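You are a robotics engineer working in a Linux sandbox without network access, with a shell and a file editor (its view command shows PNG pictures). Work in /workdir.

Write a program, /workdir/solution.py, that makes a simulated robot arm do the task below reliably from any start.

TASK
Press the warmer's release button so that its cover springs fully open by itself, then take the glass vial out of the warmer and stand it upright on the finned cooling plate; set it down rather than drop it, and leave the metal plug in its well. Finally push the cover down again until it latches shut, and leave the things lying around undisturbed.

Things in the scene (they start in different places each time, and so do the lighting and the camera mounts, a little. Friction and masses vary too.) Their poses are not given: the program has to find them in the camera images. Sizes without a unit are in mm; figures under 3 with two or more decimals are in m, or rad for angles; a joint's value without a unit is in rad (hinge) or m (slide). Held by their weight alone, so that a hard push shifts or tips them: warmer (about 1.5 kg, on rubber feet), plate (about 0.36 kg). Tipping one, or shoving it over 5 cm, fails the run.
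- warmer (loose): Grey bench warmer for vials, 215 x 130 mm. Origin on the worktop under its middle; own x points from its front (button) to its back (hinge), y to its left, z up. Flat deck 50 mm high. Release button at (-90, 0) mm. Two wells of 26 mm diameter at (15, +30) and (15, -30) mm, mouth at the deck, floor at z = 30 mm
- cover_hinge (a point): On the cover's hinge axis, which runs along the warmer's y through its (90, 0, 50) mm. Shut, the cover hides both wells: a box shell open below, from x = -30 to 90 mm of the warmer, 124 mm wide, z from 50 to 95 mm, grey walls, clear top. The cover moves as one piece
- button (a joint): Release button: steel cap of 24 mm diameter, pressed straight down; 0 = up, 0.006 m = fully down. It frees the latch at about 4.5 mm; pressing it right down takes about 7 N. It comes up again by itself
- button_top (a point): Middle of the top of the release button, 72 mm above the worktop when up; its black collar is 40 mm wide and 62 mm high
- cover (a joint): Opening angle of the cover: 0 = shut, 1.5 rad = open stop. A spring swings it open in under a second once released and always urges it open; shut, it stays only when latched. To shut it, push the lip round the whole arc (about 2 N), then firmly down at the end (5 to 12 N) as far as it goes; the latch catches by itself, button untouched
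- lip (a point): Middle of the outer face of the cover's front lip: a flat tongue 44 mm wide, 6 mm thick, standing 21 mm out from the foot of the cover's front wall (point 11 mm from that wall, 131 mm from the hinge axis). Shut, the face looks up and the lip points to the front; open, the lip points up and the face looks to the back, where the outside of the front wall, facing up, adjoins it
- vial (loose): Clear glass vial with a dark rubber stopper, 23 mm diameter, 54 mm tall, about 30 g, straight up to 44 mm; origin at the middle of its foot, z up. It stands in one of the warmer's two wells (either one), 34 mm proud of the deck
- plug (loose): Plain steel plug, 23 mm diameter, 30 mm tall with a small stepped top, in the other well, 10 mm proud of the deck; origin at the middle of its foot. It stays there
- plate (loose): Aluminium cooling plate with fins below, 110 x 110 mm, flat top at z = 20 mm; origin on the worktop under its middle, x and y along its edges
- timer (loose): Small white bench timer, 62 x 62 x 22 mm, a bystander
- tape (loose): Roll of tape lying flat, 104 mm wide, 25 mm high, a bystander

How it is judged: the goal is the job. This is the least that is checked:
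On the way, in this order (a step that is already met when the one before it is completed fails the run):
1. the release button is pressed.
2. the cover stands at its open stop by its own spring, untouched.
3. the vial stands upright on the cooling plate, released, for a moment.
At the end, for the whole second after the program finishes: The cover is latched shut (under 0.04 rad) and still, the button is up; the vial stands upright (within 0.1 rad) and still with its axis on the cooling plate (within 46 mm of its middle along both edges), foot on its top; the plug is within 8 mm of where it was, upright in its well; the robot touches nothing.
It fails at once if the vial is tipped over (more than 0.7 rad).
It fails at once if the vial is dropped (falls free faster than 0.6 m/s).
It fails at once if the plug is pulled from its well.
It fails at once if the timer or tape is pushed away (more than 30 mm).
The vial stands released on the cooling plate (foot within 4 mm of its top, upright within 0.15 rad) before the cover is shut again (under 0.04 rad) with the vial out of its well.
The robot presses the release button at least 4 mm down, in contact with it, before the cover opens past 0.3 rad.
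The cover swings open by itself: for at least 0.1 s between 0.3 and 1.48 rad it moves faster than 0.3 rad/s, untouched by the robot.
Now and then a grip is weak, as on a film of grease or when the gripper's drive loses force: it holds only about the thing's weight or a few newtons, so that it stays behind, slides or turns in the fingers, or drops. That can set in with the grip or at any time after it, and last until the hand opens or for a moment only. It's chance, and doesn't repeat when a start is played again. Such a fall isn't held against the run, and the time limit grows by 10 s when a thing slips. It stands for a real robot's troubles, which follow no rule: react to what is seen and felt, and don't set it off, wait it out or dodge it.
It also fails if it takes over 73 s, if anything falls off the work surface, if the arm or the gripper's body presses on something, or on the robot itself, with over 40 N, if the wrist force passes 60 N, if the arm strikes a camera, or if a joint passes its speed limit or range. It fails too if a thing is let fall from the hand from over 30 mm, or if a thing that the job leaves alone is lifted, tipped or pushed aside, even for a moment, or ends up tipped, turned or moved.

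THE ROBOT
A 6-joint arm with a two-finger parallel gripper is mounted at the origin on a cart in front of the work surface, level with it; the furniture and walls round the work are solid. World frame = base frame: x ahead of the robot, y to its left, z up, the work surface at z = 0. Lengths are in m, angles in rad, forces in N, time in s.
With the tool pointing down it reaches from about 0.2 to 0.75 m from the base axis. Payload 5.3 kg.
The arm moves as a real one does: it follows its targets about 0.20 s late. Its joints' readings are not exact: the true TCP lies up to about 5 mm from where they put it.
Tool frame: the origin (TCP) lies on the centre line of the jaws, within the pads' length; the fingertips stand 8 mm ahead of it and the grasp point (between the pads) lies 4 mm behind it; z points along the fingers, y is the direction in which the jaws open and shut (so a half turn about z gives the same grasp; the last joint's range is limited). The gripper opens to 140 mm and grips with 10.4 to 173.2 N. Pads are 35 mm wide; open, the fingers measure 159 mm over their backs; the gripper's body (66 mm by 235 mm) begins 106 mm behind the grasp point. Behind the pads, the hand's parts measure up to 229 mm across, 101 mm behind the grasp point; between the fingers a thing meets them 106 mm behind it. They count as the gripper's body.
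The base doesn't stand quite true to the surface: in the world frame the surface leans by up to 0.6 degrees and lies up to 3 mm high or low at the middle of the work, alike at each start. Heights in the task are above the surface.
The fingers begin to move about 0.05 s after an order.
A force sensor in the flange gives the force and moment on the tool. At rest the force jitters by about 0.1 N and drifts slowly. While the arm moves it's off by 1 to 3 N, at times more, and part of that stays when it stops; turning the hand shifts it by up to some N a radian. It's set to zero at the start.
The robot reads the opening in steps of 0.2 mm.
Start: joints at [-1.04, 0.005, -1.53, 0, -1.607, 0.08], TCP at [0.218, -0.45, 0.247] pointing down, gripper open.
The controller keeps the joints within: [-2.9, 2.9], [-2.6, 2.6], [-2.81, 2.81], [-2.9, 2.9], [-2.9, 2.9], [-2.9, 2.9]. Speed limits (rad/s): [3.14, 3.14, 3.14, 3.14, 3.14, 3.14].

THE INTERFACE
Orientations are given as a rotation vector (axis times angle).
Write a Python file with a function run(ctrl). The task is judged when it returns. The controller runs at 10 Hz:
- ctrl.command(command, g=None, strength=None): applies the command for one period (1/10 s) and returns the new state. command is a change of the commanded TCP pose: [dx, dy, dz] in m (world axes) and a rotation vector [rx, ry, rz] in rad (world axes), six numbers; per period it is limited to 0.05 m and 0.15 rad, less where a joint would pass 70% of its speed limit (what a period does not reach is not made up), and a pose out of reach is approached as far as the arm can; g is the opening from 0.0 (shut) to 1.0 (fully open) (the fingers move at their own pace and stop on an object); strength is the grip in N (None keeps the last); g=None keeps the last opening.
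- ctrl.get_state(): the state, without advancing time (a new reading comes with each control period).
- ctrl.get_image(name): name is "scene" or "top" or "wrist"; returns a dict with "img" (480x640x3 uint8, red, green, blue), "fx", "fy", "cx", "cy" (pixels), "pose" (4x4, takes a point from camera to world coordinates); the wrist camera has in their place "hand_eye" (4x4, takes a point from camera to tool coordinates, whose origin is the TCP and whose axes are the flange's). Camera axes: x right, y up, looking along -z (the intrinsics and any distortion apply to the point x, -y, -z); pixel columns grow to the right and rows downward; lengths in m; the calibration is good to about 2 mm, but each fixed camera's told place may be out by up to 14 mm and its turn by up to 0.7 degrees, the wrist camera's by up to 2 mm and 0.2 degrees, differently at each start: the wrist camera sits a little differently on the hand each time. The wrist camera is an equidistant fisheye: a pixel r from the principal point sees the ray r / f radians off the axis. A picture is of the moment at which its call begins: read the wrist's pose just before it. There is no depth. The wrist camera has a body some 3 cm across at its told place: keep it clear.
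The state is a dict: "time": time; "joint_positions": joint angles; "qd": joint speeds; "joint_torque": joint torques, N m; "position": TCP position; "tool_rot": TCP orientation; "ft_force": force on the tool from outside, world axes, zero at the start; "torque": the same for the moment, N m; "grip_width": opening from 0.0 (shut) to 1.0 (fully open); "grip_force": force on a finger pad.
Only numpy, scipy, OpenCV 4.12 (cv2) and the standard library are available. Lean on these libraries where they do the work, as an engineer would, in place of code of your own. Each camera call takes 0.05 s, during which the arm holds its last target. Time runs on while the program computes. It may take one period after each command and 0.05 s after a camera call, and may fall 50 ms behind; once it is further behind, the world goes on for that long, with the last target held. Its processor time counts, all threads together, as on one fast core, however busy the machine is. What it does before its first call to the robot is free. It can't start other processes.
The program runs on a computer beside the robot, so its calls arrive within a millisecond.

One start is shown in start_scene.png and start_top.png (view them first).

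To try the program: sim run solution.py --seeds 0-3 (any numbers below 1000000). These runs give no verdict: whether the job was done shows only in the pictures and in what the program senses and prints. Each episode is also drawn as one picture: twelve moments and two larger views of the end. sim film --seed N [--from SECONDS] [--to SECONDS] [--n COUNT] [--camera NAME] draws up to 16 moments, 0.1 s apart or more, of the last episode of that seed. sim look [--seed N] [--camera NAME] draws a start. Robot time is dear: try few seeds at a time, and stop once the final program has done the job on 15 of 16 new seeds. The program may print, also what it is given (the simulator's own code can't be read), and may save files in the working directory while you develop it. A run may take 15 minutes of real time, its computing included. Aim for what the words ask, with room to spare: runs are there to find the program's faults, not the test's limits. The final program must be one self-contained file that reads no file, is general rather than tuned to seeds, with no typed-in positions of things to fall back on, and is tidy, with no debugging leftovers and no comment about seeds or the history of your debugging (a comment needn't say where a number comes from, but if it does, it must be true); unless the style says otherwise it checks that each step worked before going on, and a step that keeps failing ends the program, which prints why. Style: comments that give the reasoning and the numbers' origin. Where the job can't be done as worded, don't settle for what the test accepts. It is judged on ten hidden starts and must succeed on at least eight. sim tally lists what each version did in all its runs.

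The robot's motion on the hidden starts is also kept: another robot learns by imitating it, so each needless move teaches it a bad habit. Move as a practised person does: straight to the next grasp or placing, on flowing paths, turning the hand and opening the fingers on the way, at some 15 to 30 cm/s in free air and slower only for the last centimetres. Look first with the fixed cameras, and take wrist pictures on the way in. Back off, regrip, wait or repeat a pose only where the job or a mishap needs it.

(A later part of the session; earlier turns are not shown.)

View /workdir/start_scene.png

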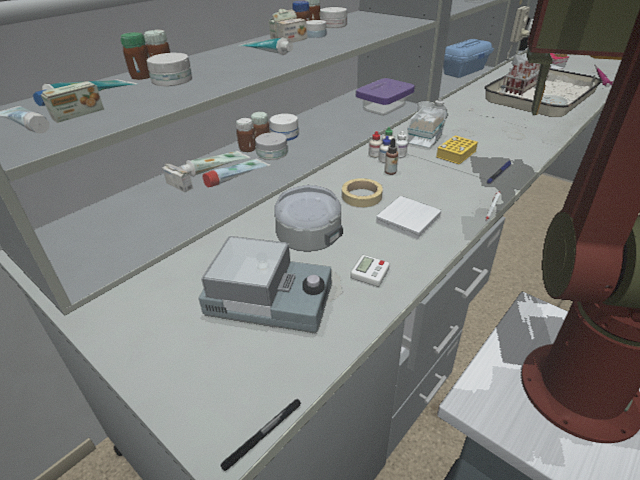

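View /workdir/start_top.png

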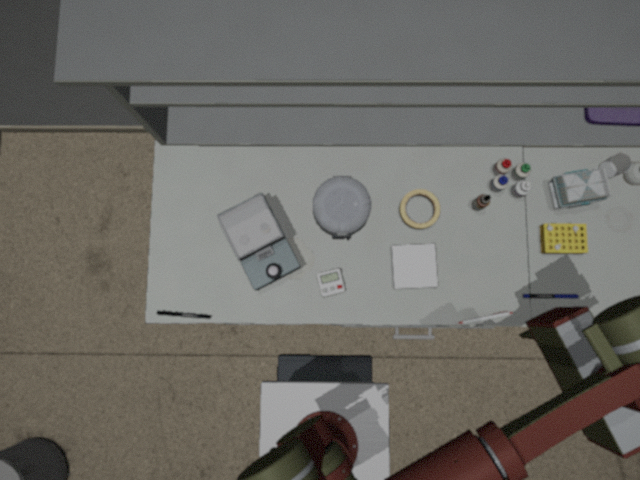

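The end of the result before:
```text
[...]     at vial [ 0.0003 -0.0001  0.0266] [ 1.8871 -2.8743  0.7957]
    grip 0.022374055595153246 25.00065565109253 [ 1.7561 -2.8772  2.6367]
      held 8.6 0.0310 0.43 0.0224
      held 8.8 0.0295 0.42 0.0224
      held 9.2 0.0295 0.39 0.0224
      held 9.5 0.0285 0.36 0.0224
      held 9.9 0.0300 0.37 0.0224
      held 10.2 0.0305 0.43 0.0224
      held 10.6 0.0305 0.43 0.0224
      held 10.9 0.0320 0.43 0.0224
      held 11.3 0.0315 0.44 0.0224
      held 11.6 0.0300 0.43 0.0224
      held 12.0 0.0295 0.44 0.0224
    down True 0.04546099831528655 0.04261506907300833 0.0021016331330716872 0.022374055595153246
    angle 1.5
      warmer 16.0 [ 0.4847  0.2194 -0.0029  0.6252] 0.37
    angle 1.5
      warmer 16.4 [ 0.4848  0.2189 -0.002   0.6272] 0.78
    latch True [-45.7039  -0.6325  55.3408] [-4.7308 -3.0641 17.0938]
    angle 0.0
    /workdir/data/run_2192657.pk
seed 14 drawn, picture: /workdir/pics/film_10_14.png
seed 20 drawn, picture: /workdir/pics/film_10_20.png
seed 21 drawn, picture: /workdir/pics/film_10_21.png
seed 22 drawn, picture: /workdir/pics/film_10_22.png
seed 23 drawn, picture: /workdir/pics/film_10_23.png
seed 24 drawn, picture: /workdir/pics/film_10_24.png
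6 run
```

```bash
cd /workdir; python3 dev/log.py data/run_2191784.pk "[(8.4,9.8)]"; echo;python3 dev/log.py data/run_2191951.pk "[(10.5,11.7)]"; echo;  python3 dev/log.py data/run_2191633.pk "[(19,21.2)]"; echo; python3 dev/log.py data/run_2192594.pk "[(4.5,5.9),(18.8,21.6)]"; python3 dev/mont.py data/run_2191784.pk "range(17,26)" .8
```

View /workdir/m.png

View /workdir/pics/film_10_20.png

```text
8.46 [501.9 282.6  62.2] [502.1 282.5  63.1] [-2.2  0.5  1.3] g 0.0 22.4 25.0
8.56 [501.9 282.6  62.2] [502.3 282.2  63.1] [-2.0  0.6  1.7] g 0.0 22.4 25.0
8.71 [501.9 282.6  64.8] [502.3 282.2  63.0] [-1.9  0.5  0.4] g 0.0 22.8 2.0
8.81 [501.9 282.6  72.2] [502.3 282.2  63.0] [-2.2  0.7  0.6] g 0.0 22.8 1.2
8.96 [501.9 282.6  92.9] [500.2 280.9  64.2] [-2.1  0.6 -1.8] g 0.0 22.8 1.2
9.06 [501.9 282.6 108.9] [499.5 280.4  73.9] [-2.5 -0.1 -1.8] g 0.0 22.8 1.2
9.16 [501.9 282.6 120.1] [501.0 281.4  90.5] [-0.8  1.1  0.2] g 0.0 18.4 0.0
9.31 [501.4 280.0 128.2] [502.3 282.2 111.5] [-1.4  0.6  0.7] g 0.0 0.9 0.0
9.41 [500.2 272.6 131.1] [501.5 281.7 120.4] [-1.1  0.5 -0.3] g 0.0 0.4 0.0
9.51 [498.3 261.4 133.6] [500.3 278.9 126.9] [-1.9  1.5 -0.5] g 0.0 0.4 0.0
9.66 [494.2 237.9 136.6] [501.4 269.1 135.6] [-0.4  3.2  0.7] g 0.0 0.4 0.0
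9.76 [490.9 218.4 138.2] [498.7 254.4 137.1] [-1.8  2.3  0.4] g 0.0 0.4 0.0

10.58 [446.6 -84.3 141.9] [453.1 -43.1 144.2] [ 1.0 -0.6 -0.1] g 0.0 22.4 25.0
10.73 [ 443.4 -115.5  141.6] [449.3 -72.5 144.2] [ 1.8  0.0 -0.0] g 0.0 22.4 25.0
10.83 [ 441.3 -136.3  141.1] [445.4 -93.4 144.2] [0.9 0.3 1.2] g 0.0 22.4 25.0
10.93 [ 439.1 -157.1  140.5] [ 441.4 -115.2  143.5] [ 0.9 -1.5 -1.3] g 0.0 22.8 2.5
11.08 [ 435.9 -188.2  139.1] [ 437.2 -144.2  143.0] [1.4 1.4 0.1] g 0.0 22.4 25.0
11.18 [ 433.8 -209.0  137.7] [ 434.3 -164.7  142.4] [ 0.5  0.5 -0.7] g 0.0 22.4 25.0
11.28 [ 431.7 -229.7  135.9] [ 431.0 -186.3  141.4] [ 1.3 -1.0  0.1] g 0.0 22.4 25.0
11.43 [ 428.5 -260.5  132.0] [ 427.6 -215.2  139.4] [ 1.4  0.7 -0.9] g 0.0 22.4 25.0
11.53 [ 426.7 -277.9  128.4] [ 425.8 -235.7  137.4] [ 0.8 -0.8 -1.7] g 0.0 22.4 25.0
11.63 [ 425.3 -291.4  124.2] [ 423.8 -256.0  134.4] [-0.2 -1.3 -0.3] g 0.0 22.4 25.0

19.02 [447.6 201.2  86.3] [456.0 208.4 111.7] [-0.6 -0.4  1.5] g 0.0 0.4 0.7
19.12 [446.5 200.4  80.7] [451.5 204.9  98.8] [-1.4  0.5  1.0] g 0.0 0.4 0.7
19.23 [446.4 200.3  80.0] [448.9 202.1  89.4] [-0.8  0.5  0.7] g 0.0 0.4 0.7
19.32 [446.2 200.1  77.5] [447.8 200.4  84.2] [-0.9  0.0  1.9] g 0.0 0.4 0.7
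19.43 [445.9 199.9  75.0] [447.3 200.0  81.1] [-0.5 -0.0  2.0] g 0.0 0.4 0.7
19.52 [445.7 199.7  72.6] [447.1 199.8  78.8] [-2.3  0.0  7.9] g 0.0 0.4 3.6
19.62 [445.4 199.5  70.1] [446.9 199.7  77.1] [-4.1 -0.3 11.4] g 0.0 0.4 5.7
19.73 [445.2 199.3  67.6] [446.7 199.5  75.2] [-4.8 -0.3 12.6] g 0.0 0.4 6.4
19.82 [445.0 199.2  65.5] [446.5 199.4  73.5] [-6.7 -0.8 16.1] g 0.0 0.4 7.7
19.93 [445.0 199.2  64.3] [446.5 199.3  72.4] [-10.0  -1.7  24.2] g 0.0 0.4 12.3
20.02 [445.0 199.2  72.4] [446.5 199.1  70.3] [-1.3 -0.5 -0.1] g 0.0 0.4 0.0
20.12 [444.5 198.9  74.8] [446.5 199.0  70.3] [-1.0  0.0  1.2] g 0.0 0.4 0.0
20.23 [443.2 197.9  82.1] [444.8 198.1  70.1] [-0.7 -0.3 -0.2] g 0.0 0.4 0.0
20.32 [440.9 196.2  94.3] [441.8 196.9  73.0] [-1.4  0.3 -1.0] g 0.0 0.4 0.0
20.43 [438.2 194.2 108.8] [440.9 196.3  82.4] [-2.1  0.2 -1.8] g 0.0 0.4 0.0
20.52 [436.4 192.9 118.7] [439.7 195.3  95.4] [-0.5 -0.8 -0.1] g 0.0 0.4 0.0
20.62 [435.5 192.2 123.8] [438.4 194.2 107.8] [-1.5 -0.6  0.4] g 0.0 0.4 0.0
20.73 [435.3 192.1 124.5] [437.1 193.2 116.9] [-1.2 -1.1 -0.0] g 0.0 0.4 0.0
20.82 [435.3 192.1 124.5] [436.2 192.6 121.7] [-1.8 -0.2  0.5] g 0.0 0.4 0.0

4.51 [417.3 216.6  83.8] [417.5 216.4  88.3] [-7.6  4.6  0.2] g 0.0 0.4 0.0
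4.61 [417.3 216.6  82.6] [417.6 216.5  86.1] [-7.4  5.0  0.2] g 0.0 0.4 0.0
4.71 [417.3 216.6  81.4] [417.5 216.6  84.6] [-7.5  4.8  0.6] g 0.0 0.4 0.0
4.81 [417.3 216.6  80.2] [417.5 216.6  83.2] [-7.5  4.4  0.6] g 0.0 0.4 0.0
4.91 [417.3 216.6  79.0] [417.4 216.5  81.9] [-8.1  4.2  0.7] g 0.0 0.4 0.0
5.01 [417.3 216.6  77.8] [417.4 216.5  80.7] [-7.5  4.9  0.9] g 0.0 0.4 0.0
5.11 [417.3 216.6  76.6] [417.4 216.5  79.5] [-8.6  4.3  3.8] g 0.0 0.4 1.6
5.21 [417.3 216.6  75.4] [417.4 216.5  78.5] [-8.4  3.9  4.0] g 0.0 0.4 2.0
5.31 [417.3 216.6  74.2] [417.4 216.5  77.3] [-8.8  4.1  5.3] g 0.0 0.4 2.4
5.41 [417.3 216.6  73.0] [417.4 216.5  76.1] [-9.3  3.7  5.9] g 0.0 0.4 2.9
5.51 [417.3 216.6  71.8] [417.3 216.5  74.9] [-9.5  3.9  5.0] g 0.0 0.4 2.2
5.61 [417.3 216.6  70.6] [417.3 216.5  73.7] [-9.7  4.0  6.4] g 0.0 0.4 3.3
5.71 [417.3 216.6  69.4] [417.3 216.5  73.3] [-13.2   3.0  20.3] g 0.0 0.4 9.9
5.81 [417.3 216.6  73.3] [417.4 216.5  73.2] [-15.0   2.0  25.6] g 0.0 0.4 12.5
18.81 [455.7 234.7  80.6] [461.5 237.2  97.7] [ 1.0 -0.4  1.9] g 0.0 0.4 0.6
18.91 [455.6 234.6  79.9] [458.3 235.6  88.5] [1.3 0.3 1.5] g 0.0 0.4 0.6
19.01 [455.3 234.5  77.4] [456.8 234.9  83.5] [1.0 0.8 2.0] g 0.0 0.4 0.6
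19.11 [455.0 234.3  74.9] [456.2 234.6  80.6] [1.3 0.2 2.3] g 0.0 0.4 0.6
19.21 [454.7 234.2  72.4] [456.0 234.5  78.4] [-0.3 -0.4  9.4] g 0.0 0.4 4.2
19.31 [454.5 234.1  69.9] [455.8 234.4  76.6] [-1.7 -0.6 11.1] g 0.0 0.4 4.7
19.41 [454.2 234.0  67.5] [455.6 234.3  74.8] [-2.9 -1.1 14.1] g 0.0 0.4 6.8
19.51 [453.9 233.8  65.4] [455.4 234.2  73.1] [-4.0 -1.5 15.5] g 0.0 0.4 7.3
19.61 [453.9 233.8  64.2] [455.3 234.2  71.3] [-0.6 -0.5  0.6] g 0.0 0.4 0.0
19.71 [453.9 233.8  63.0] [455.0 234.0  69.4] [0.2 0.1 0.7] g 0.0 0.4 0.0
19.81 [453.9 233.8  61.8] [455.0 234.0  67.9] [-0.1 -0.0  1.0] g 0.0 0.4 0.0
19.91 [453.9 233.8  60.6] [454.7 233.8  65.7] [0.0 0.5 1.7] g 0.0 0.4 0.0
20.01 [453.9 233.8  59.4] [454.6 233.7  63.7] [ 0.3 -0.0  2.7] g 0.0 0.4 0.8
20.11 [453.9 233.8  58.2] [454.6 233.7  62.3] [-2.6 -0.6  9.8] g 0.0 0.4 4.5
20.21 [453.9 233.8  57.0] [454.6 233.7  61.4] [-4.3 -1.8 15.2] g 0.0 0.4 7.2
20.31 [453.9 233.8  61.4] [454.6 233.7  60.8] [-5.7 -2.4 17.9] g 0.0 0.4 8.8
20.41 [453.5 233.6  63.8] [454.6 233.7  60.8] [-5.8 -2.4 18.1] g 0.0 0.4 8.8
20.51 [452.3 233.0  71.2] [454.6 233.7  60.8] [-6.1 -2.4 18.0] g 0.0 0.4 8.8
20.61 [450.2 232.0  83.5] [454.3 233.6  62.4] [5.9 3.9 6.6] g 0.0 0.4 2.8
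20.71 [447.4 230.7  99.8] [449.7 230.8  67.5] [-1.1 -0.2 -2.5] g 0.0 0.4 0.0
20.81 [445.1 229.6 112.9] [447.5 229.8  80.9] [-0.0  0.3  0.5] g 0.0 0.4 0.0
20.91 [443.7 228.9 121.1] [446.7 229.7  96.9] [0.8 0.1 1.6] g 0.0 0.4 0.0
21.01 [443.2 228.7 124.2] [445.7 229.3 110.0] [ 0.4 -0.1  2.0] g 0.0 0.4 0.0
21.11 [443.1 228.6 124.4] [444.7 228.8 118.3] [0.0 0.3 1.4] g 0.0 0.4 0.0
21.21 [443.1 228.6 124.4] [444.0 228.5 122.3] [-0.1  0.1  0.7] g 0.0 0.4 0.0
```

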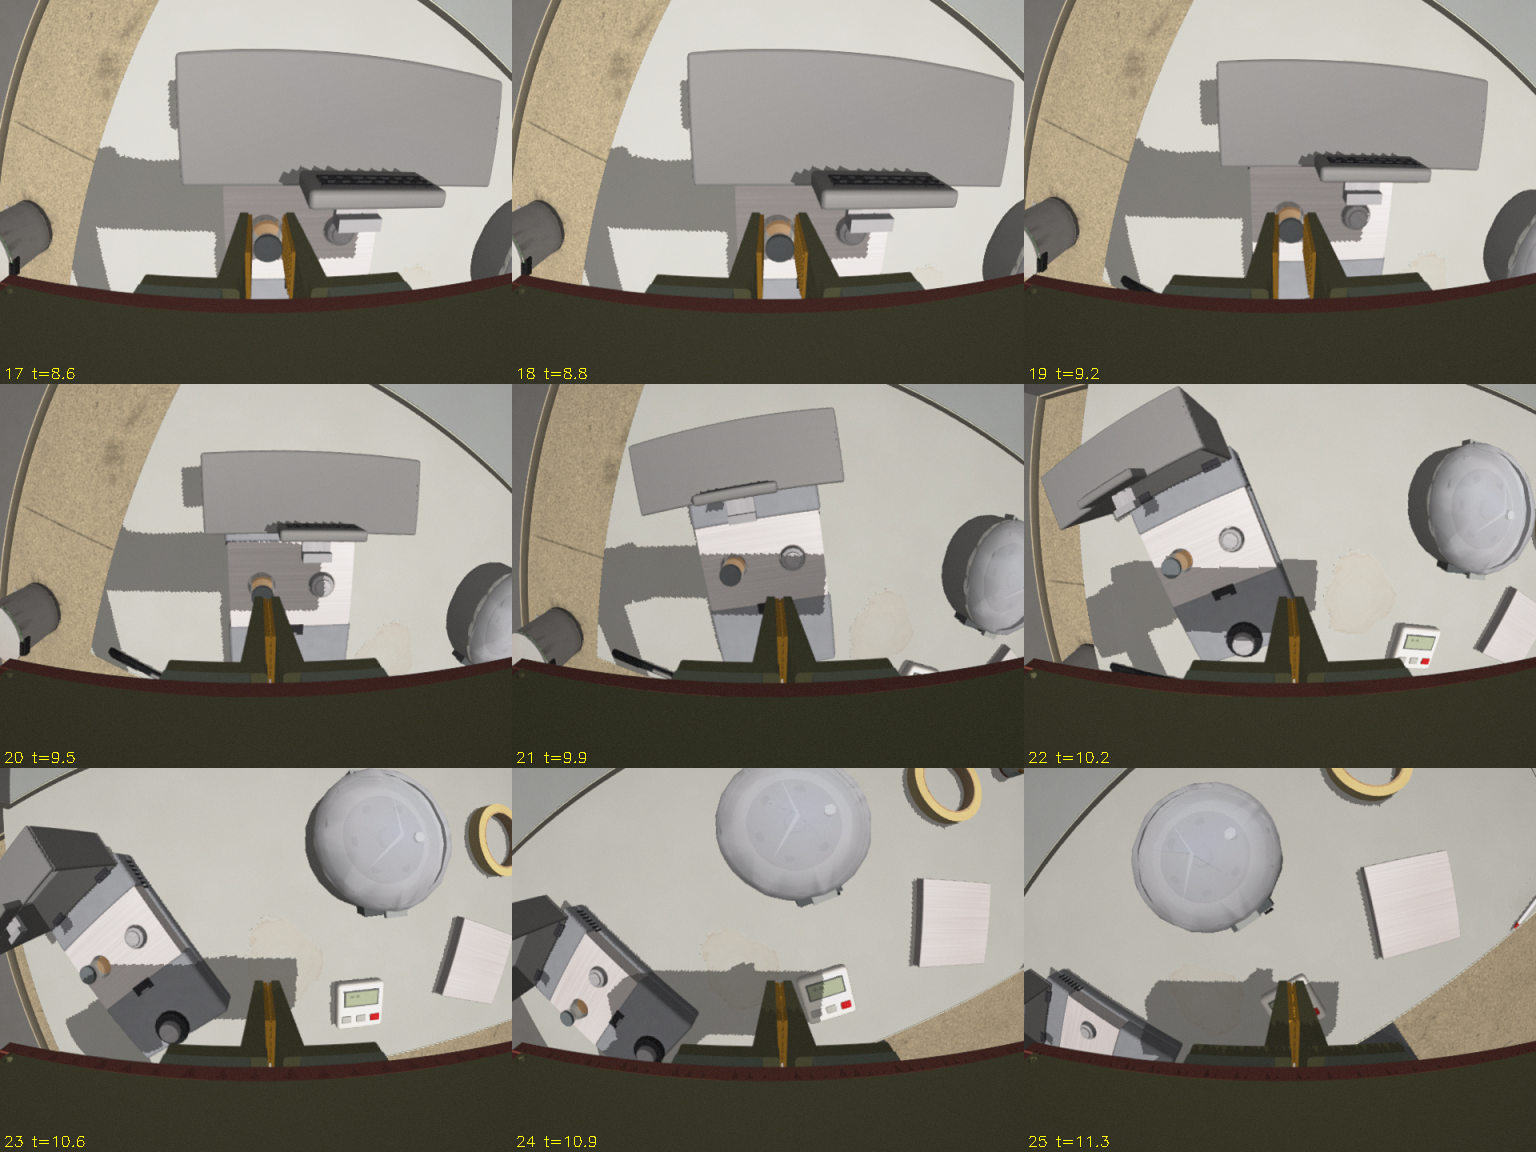

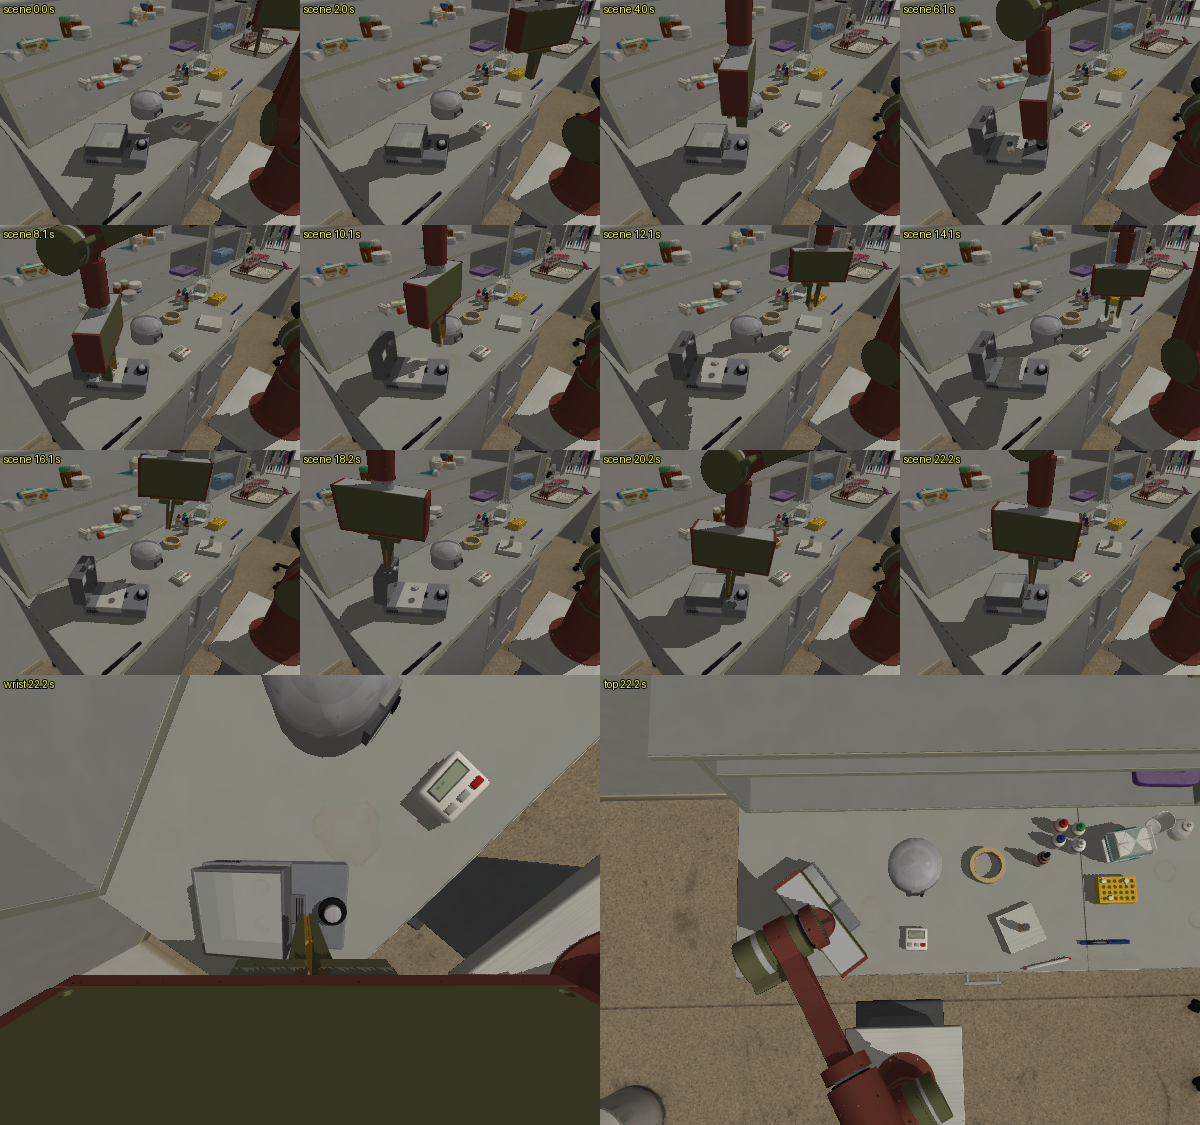

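```bash
cd /workdir; PYTHONPATH=dev python3 - <<'E'
from ed import *
between("    def move(self","    def timing",'''    def move(self, route, speed=SPEED, end_speed=0.0, watch=None, stop=None):
        """Flow through the waypoints that route() returns, rounding the corners (they are the
        control points of a quadratic B-spline). watch(view) gets a wrist picture every third
        period; the waypoints then glide to wherever route() has come to put them. Returns False
        if stop() cut the move short."""
        points = np.vstack([self.target, route()])
        degree = min(2, len(points) - 1)
        knots = np.r_[[0] * degree, np.linspace(0, 1, len(points) - degree + 1), [1] * degree]
        u = np.linspace(0, 1, 200)
        times = self.timing(BSpline(knots, points, degree)(u), speed, end_speed)
        clock, count, self.speed = 0.0, 0, 0.0
        while clock < times[-1]:
            clock += PERIOD
            count += 1
            if watch and count % 3 == 0 and times[-1] - clock > 2 * PERIOD:
                watch(self.look())
                clock += PICTURE_TIME
            points[1:] += 0.5 * (np.array(route()) - points[1:])
            self.step(BSpline(knots, points, degree)(np.interp(clock, times, u)))
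            if stop and stop():
                return False
        self.speed = end_speed
        return True

''')
sub('''        self.lifts.append(self.state["ft_force"][2])
''','''        self.lifts.append(self.state["ft_force"][2])
        self.grips.append(self.state["grip_force"])
        if np.linalg.norm(self.state["ft_force"]) > FORCE_LIMIT:
            self.ctrl.command(np.r_[self.state["position"] - tcp(target), 0, 0, 0])
            raise Failure("the hand met something hard")
''')
sub("        self.lifts = []                         # history of the upward force","        self.lifts, self.grips = [], []         # history of the upward force and of the pad force")
sub("TRIES = 3","FORCE_LIMIT = 45.0                              # N: above any planned push, below the 60 N allowed\nTRIES = 4")
between("    def sink(self","    def settle",'''    def feel_down(self, force, lowest, speed=CREEP):
        """Creep down until the upward force reads force; False if the fingertips reach the
        height lowest first."""
        self.speed = 0.0
        while self.lifts[-1] < force:
            if self.tip[2] < lowest:
                return False
            self.step(raised(self.target, -speed * PERIOD))
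        return True

    def free_lift(self):
        """The sensor's offset wanders, so it is taken afresh from the last second in free air."""
        return np.median(self.lifts[-10:])

    def ease(self):
        """The arm trails its target and would go on pressing: bring the target back to it."""
        self.step(raised(self.target, max(self.tip[2] - self.target[2], 0.0)))

''')
sub('''def orientation(pose):''','''def raised(pose, height, opening=None):
    return hand(pose[:3] + [0, 0, height], pose[3], pose[6] if opening is None else opening, *pose[4:6])


def orientation(pose):''')
i=t.index("class Job:")
between("class Job:","    def check_mount",'''class Job:
    def __init__(self, ctrl):
        self.arm = Arm(ctrl)
        top = View(ctrl.get_image("top"))
        self.warmer = find_warmer(top)
        self.squares = plate_candidates(top, self.warmer)
        self.plate = None
        self.level = 0.0                        # the bench's height as the arm reckons it
        self.warmer_seen = self.mount_known = False
        self.slide = 0.0                        # how far the vial has slid out of the fingers

    def at(self, *point_mm):
        """Where the arm finds a point of the warmer."""
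        return to_world(np.r_[self.warmer[:2], self.level, self.warmer[3]], point_mm)

    # ---- looking

''')
between("    def track_warmer","    def track_plate",'''    def track_warmer(self, view, shut):
        """Refine the warmer's pose. The top camera may be 3 cm out, so the first wrist picture
        has to find the button afresh."""
        guess = self.warmer
        if not self.warmer_seen:
            if not view.sees(view.project(to_world(guess, [BUTTON, (-30, 62, 95), (-30, -62, 95)]))).all():
                return
            guess = pose_from_button(collars(view, self.at(*BUTTON), (0.045, 0.045), 0.001, 1)[0], guess[3])
        edges = warmer_edges(to_local(guess, view.eye), shut)
        pose, share = fit_edges(view, lambda p: to_world(p, edges), guess, (0.003, 0.003, 0.002, 0.03))
        print("  warmer %.1f" % self.arm.state["time"], pose, "%.2f" % share)
        if share > 0.5:
            self.warmer, self.warmer_seen = pose, True

''')
between("    def find_vial_in_well","def run(",'''    def vial_in_well(self, view):
        """The stopper is a dark disc over one of the wells; the plug is bright and lower."""
        tops = to_world(self.warmer, [(*well, WELL_FLOOR + VIAL_HEIGHT / MM) for well in WELLS])
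        found = [stopper_near(view, top, 0.004) for top in tops]
        print("  wells", [(round(float(s), 2), to_local(self.warmer, p)) for p, s in found])
        top, score = max(found, key=lambda f: f[1])
        return Vial(np.r_[top[:2], self.level + WELL_FLOOR * MM]) if score > STOPPER_SEEN else None

    def stopper_in_hand(self, view):
        """How far the held vial's stopper shows behind the fingertips."""
        behind = np.arange(0, VIAL_HEIGHT - GRASP_HEIGHT + 0.006, 0.5 * MM)
        tops = view.from_tool([(0, 0, (TIP_AHEAD - b) / MM) for b in behind])
        scores = stopper_scores(view, tops, view.tool[:3, :3])
        print("  held %.1f" % self.arm.state["time"], "%.4f %.2f %.4f %.1f" % (behind[scores.argmax()], scores.max(), self.arm.opening, self.arm.grips[-1]))
        return behind[scores.argmax()]

    # ---- opening the cover

    def open_cover(self):
        """Press the button until the cover stands open; returns the vial."""
        arm = self.arm

        def over_button(z, opening=0.0):
            return hand(self.at(*BUTTON[:2], z), self.warmer[3], opening)

        def watch(view):
            if self.plate is None or np.linalg.norm(view.eye[:2] - self.plate[:2]) < 0.12:
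                self.track_plate(view)
            if np.linalg.norm(view.eye[:2] - self.warmer[:2]) < 0.2:
                if not self.mount_known:
                    self.check_mount(view)
                self.track_warmer(view, shut=True)

        arm.step(raised(arm.target, 0, opening=0.0))
        heights = (170, 105, 78)
        for _ in range(TRIES):
            if not arm.move(lambda: [over_button(z) for z in heights], end_speed=CREEP, watch=watch,
                            stop=lambda: not self.warmer_seen and arm.target[2] < 0.13):
                arm.settle()
                watch(arm.look())
                heights = (125, 78)
                continue
            # The button resists with some 4 to 7 N along its travel, so 9 N is its bottom stop.
            # The arm is stiff (about 12 N/mm), hence the slower approach to that stop.
            free, lowest = arm.free_lift(), self.at(*BUTTON)[2] - 0.014
            if not (arm.feel_down(free + 3, lowest) and arm.feel_down(free + 9, lowest, CREEP / 2)):
                raise Failure("the button is not felt where it was seen")
            self.level = arm.tip[2] - (BUTTON[2] - BUTTON_TRAVEL) * MM
            print("level", self.level)
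            arm.ease()
            arm.move(lambda: [over_button(85), over_button(95), over_button(115, JAW_OPENING)], end_speed=0.08)
            for _ in range(6):                  # the swing takes under a second
                view = arm.look()
                angle = cover_angle(view, self.warmer)
                print("angle", angle)
                if angle > OPEN_ANGLE - 0.15:
                    self.track_warmer(view, shut=False)
                    return self.vial_in_well(view) or self.search_vial()
                arm.speed = 0.0
                arm.step(arm.target)
            if angle > 0.3:
                raise Failure("the cover stopped part of the way open")
            heights = (95, 78)
        raise Failure("the cover doesn't open" if self.warmer_seen else "the wrist camera doesn't find the warmer")

    # ---- moving the vial

    def holding(self):
        return self.arm.opening > 0.012         # even the vial's neck is wider

    def grip_weak(self):
        return max(self.arm.grips[-2:]) < GRIP / 3

    def grasp(self, vial):
        """Take an upright vial from above. In a well the jaws open across the warmer, which keeps
        the gripper's long body clear of the open cover."""
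        arm = self.arm
        grip = hand(vial.foot + [0, 0, GRASP_HEIGHT], self.warmer[3], JAW_OPENING)
        arm.move(lambda: [raised(grip, 0.07), raised(grip, 0.035), grip])
        arm.settle()
        arm.set_jaws(0.0)
        print("grip", arm.opening, arm.state["grip_force"], arm.state["ft_force"])
        return abs(arm.opening - VIAL_WIDTH) < 0.003 and not self.grip_weak()

    def let_go(self, place):
        """Lower the vial until its foot is felt to land, near the hand pose place, and release it.
        In a weak grip it slides up instead of being felt, which ends the same way."""
        arm = self.arm
        print("down", arm.feel_down(arm.free_lift() + 3.5, place[2] - 0.007), arm.tip[2], place[2], self.slide)
        arm.ease()
        arm.set_jaws(JAW_OPENING)

    def carry(self):
        """Take the grasped vial to the plate and stand it there. False if the grip fails."""
        arm = self.arm
        start = arm.target
        seated = self.stopper_in_hand(arm.look())
        readings = [0.0]
        self.slide = 0.0

        def watch(view):
            readings.append(seated - self.stopper_in_hand(view))
            self.slide = max(np.mean(readings[-2:]), readings[-1] - 0.003, 0.0)     # each is good to 3 mm

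        def place():
            return hand(np.r_[self.plate[:2], self.level + PLATE_TOP + GRASP_HEIGHT + self.slide], self.side_heading())

        def route():
            high = self.level + CARRY_HEIGHT + GRASP_HEIGHT + self.slide
            return [raised(start, 0.6 * (high - start[2])), raised(start, high - start[2]),
                    raised(place(), high - place()[2]), raised(place(), 0.03), raised(place(), 0.009)]

        def over_start():
            return np.linalg.norm(arm.target[:2] - start[:2]) < 0.001

        def slipping():
            return not self.holding() or over_start() and (self.grip_weak() or self.slide > 0.012)

        if arm.move(route, end_speed=CREEP, watch=watch, stop=slipping):
            self.let_go(place())
            return True
        print("SLIP", arm.state["time"], arm.opening, arm.grips[-4:], self.slide)
        arm.settle()
        if self.holding():                      # still over where it stood: put it back
            back = raised(start, max(seated - self.stopper_in_hand(arm.look()), 0.0))
            if arm.target[2] > back[2] + 0.006:
                arm.move(lambda: [raised(back, 0.005)], speed=0.1, end_speed=CREEP)
            self.let_go(back)
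        return False

    def side_heading(self):
        """The heading for shutting the cover. The hand takes it on while carrying the vial, as the
        arm's own swing to the plate turns it most of the way."""
        return self.warmer[3] - np.pi / 2

    def search_vial(self):
        arm = self.arm
        here = arm.target.copy()
        for dx, dy in ((0, 0), (0, 0.1), (-0.08, 0)):
            arm.move(lambda: [hand((here[0] + dx, here[1] + dy, 0.2), np.arctan2(here[1], here[0]), 0.14)])
            arm.settle()
            arm.look()
        self.arm.ctrl.get_image("scene")
        self.arm.ctrl.get_image("top")
        raise Failure("lost")

    def move_vial(self, vial):
        arm = self.arm
        if self.plate is None:
            raise Failure("the wrist camera doesn't find the plate")
        for _ in range(TRIES):
            placed = self.grasp(vial) and self.carry()
            if placed:
                arm.move(lambda: [raised(arm_at, 0.045)], end_speed=0.15) if (arm_at := arm.target) is not None else None
                score = stopper_near(arm.look(), np.r_[arm_at[:2], self.level + PLATE_TOP + VIAL_HEIGHT], 0.006)[1]
                print("placed", score)
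                if score > STOPPER_SEEN:
                    return
            vial = self.search_vial()
        raise Failure("the vial keeps slipping")

    # ---- shutting the cover

    def on_lip(self, angle, gap=0.0):
        """The pose of the shut fingers that holds the lip at angle, or stands gap mm off it.
        They present their thin side, 7 mm clear of the cover's front wall. The hand leans to the
        front by the taper of the fingers' backs, which also keeps it from the furniture behind.
        High up the fingers' leading corner pushes the lip's face; low down their flat end rests
        on the lip's tip."""
        tilt = angle + FINGER_TAPER
        along = COVER_LENGTH + 7 + TIP_HALF * abs(np.cos(tilt))
        above = LIP_THICK + min(TIP_HALF * np.sin(tilt), (LIP_END - along) * abs(np.tan(tilt)))
        return hand(self.at(*on_cover(angle, along, 0, above + gap)), self.side_heading(), roll=FINGER_TAPER)

    def shut_cover(self):
        arm = self.arm

        def watch(view):
            if np.linalg.norm(view.eye[:2] - self.warmer[:2]) < 0.2:
                self.track_warmer(view, shut=False)

        for _ in range(TRIES):
            start = arm.target
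            over = self.at(0, 0, 215)[2] - start[2]      # the open lip's tip is 191 mm high

            def route():
                behind = self.on_lip(OPEN_ANGLE, 14)
                return [raised(start, 0.25 * over), raised(start, 0.7 * over, opening=0.0),
                        raised(behind, 0.06), raised(behind, 0.01), self.on_lip(OPEN_ANGLE, 5)]

            arm.move(route, end_speed=0.06, watch=watch)
            free = arm.free_lift()
            # The latch is felt from about 0.1 rad; it takes up to 25 N and then lets the cover
            # snap down. So only force met at the height of the shut lip is the final stop.
            arm.move(lambda: [self.on_lip(a) for a in np.linspace(OPEN_ANGLE - 0.05, 0.11, 14)],
                     speed=0.18, end_speed=0.025)
            arm.move(lambda: [self.on_lip(0.0, 2.0)], speed=0.02, end_speed=CREEP)
            shut = self.on_lip(0.0)
            arm.feel_down(free + 32, shut[2] + 0.003)
            print("latch", arm.feel_down(free + 12, shut[2] - 0.008), to_local(self.warmer, arm.tip), arm.tip[2] - shut[2], max(arm.lifts[-15:]))
            arm.ease()
            arm.move(lambda: [raised(shut, 0.06)])
            arm.settle()
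            angle = cover_angle(arm.look(), self.warmer)
            print("angle", angle)
            if angle < 0.15:                    # unlatched, it would have followed the fingers up
                return
        raise Failure("the cover doesn't latch")


''')
sub('''        job.press_button()
        job.move_vial()
''','''        job.move_vial(job.open_cover())
''')
sub("class Failure(",'''Vial = namedtuple("Vial", "foot lying", defaults=[None])


class Failure(''')
sub("import cv2\n","from collections import namedtuple\n\nimport cv2\n")
sub("DECK, WELL_FLOOR = 50.0, 30.0","DECK, WELL_FLOOR, BUTTON_TRAVEL = 50.0, 30.0, 6.0")
sub("\nSPEED, CREEP","""STOPPER_SEEN = 0.15                             # a stopper scores 0.2 to 0.5, the plug about 0.1 or less
GRASP_HEIGHT = 0.025                            # fingertips over the vial's foot: 5 mm over the deck
CARRY_HEIGHT = 0.105                            # the foot then clears the button and the bench's clutter

SPEED, CREEP""")
sub("BENCH_MIDDLE, BENCH_HALF =","FINGER_TAPER = 0.12                             # rad: slope of a finger's back, measured in pictures\nBENCH_MIDDLE, BENCH_HALF =")
sub("        clock, count, self.speed = 0.0, 0, 0.0","        clock, count, self.speed = 0.0, 0, 0.0")
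save()
E
cat > dev/drop.py <<'E'

# ---- development only: let the vial fall once, DROP_AT seconds after the grip ----
_cmd=_Rec.command
def _c(s,d,g=None,strength=None):
    st=s.c.get_state()
    if not hasattr(s,'t0') and st['grip_force']>20 and .15<st['grip_width']<.17: s.t0=st['time']
    if hasattr(s,'t0') and DROP_AT<st['time']-s.t0<DROP_AT+.25: g=DROP_G
    return _cmd(s,d,g,strength)
_Rec.command=_c
E
cat > dev/godrop.sh <<'E'
(cat solution.py dev/rec.py dev/drop.py; echo "DROP_AT=$2;DROP_G=${3:-.175}") > dev/curd$1.py; sim run dev/curd$1.py --seeds $1
E
(sh dev/godrop.sh 30 1.5 ; sh dev/godrop.sh 31 2.2; sh dev/godrop.sh 32 3.0 )| grep -v -E "plate|warmer|square|held"
```

```text
seed 30: ran (16.26 s, 0.16 s of it while the program computed)
  peaks (forces smoothed over 0.04 s; joint_speed as a share of its limit): {'wrist_N': 15.47, 'joint_speed': 0.21}
  printed:
    mount [0.1662 0.1944] 0.775
    level -0.0002221283437193189
    angle 1.4500000000000002
      wells [(0.48, array([16.0957, 29.7776, 84.    ])), (-0.02, array([ 20.6152, -29.3147,  84.    ]))]
    grip 0.022374055595153246 24.999815225601196 [ 0.1403 -3.599   2.0571]
    SLIP 10.6083 0.0026583036350677123 [0.0, 0.0, 0.0, 0.0] 0.022500000000000003
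    Stopped: lost
    /workdir/data/run_2195756.pk
seed 30 drawn, picture: /workdir/pics/film_11_30.png
1 run
seed 31: ran (16.87 s, 0.23 s of it while the program computed)
  peaks (forces smoothed over 0.04 s; joint_speed as a share of its limit): {'wrist_N': 15.41, 'joint_speed': 0.2}
  printed:
    mount [1.5477 1.8864] 0.9
    level -0.00020078453594453427
    angle 1.4500000000000002
      wells [(-0.01, array([14.8375, 34.9974, 84.    ])), (0.35, array([ 14.4678, -29.0168,  84.    ]))]
    grip 0.022374055595153246 25.000493824481964 [-4.3586 -0.3906  1.5867]
    SLIP 11.225 0.0026583036350677123 [0.0, 0.0, 0.0, 0.0] 0.02
    Stopped: lost
    /workdir/data/run_2196568.pk
seed 31 drawn, picture: /workdir/pics/film_12_31.png
1 run
seed 32: ran (18.31 s, 0.21 s of it while the program computed)
  peaks (forces smoothed over 0.04 s; joint_speed as a share of its limit): {'wrist_N': 15.15, 'joint_speed': 0.23}
  printed:
    mount [ 0.3315 -0.0301] 0.875
    level -0.0002502477343739734
    angle 1.5
      wells [(0.41, array([16.1148, 29.9152, 84.    ])), (-0.0, array([ 16.6337, -35.0578,  84.    ]))]
    grip 0.022374055595153246 24.999742805957794 [2.9226 1.3493 1.7819]
    SLIP 12.2583 0.0026583036350677123 [0.0, 0.0, 0.0, 0.0] 0.0034999999999999996
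    Stopped: lost
    /workdir/data/run_2197821.pk
seed 32 drawn, picture: /workdir/pics/film_13_32.png
1 run
```

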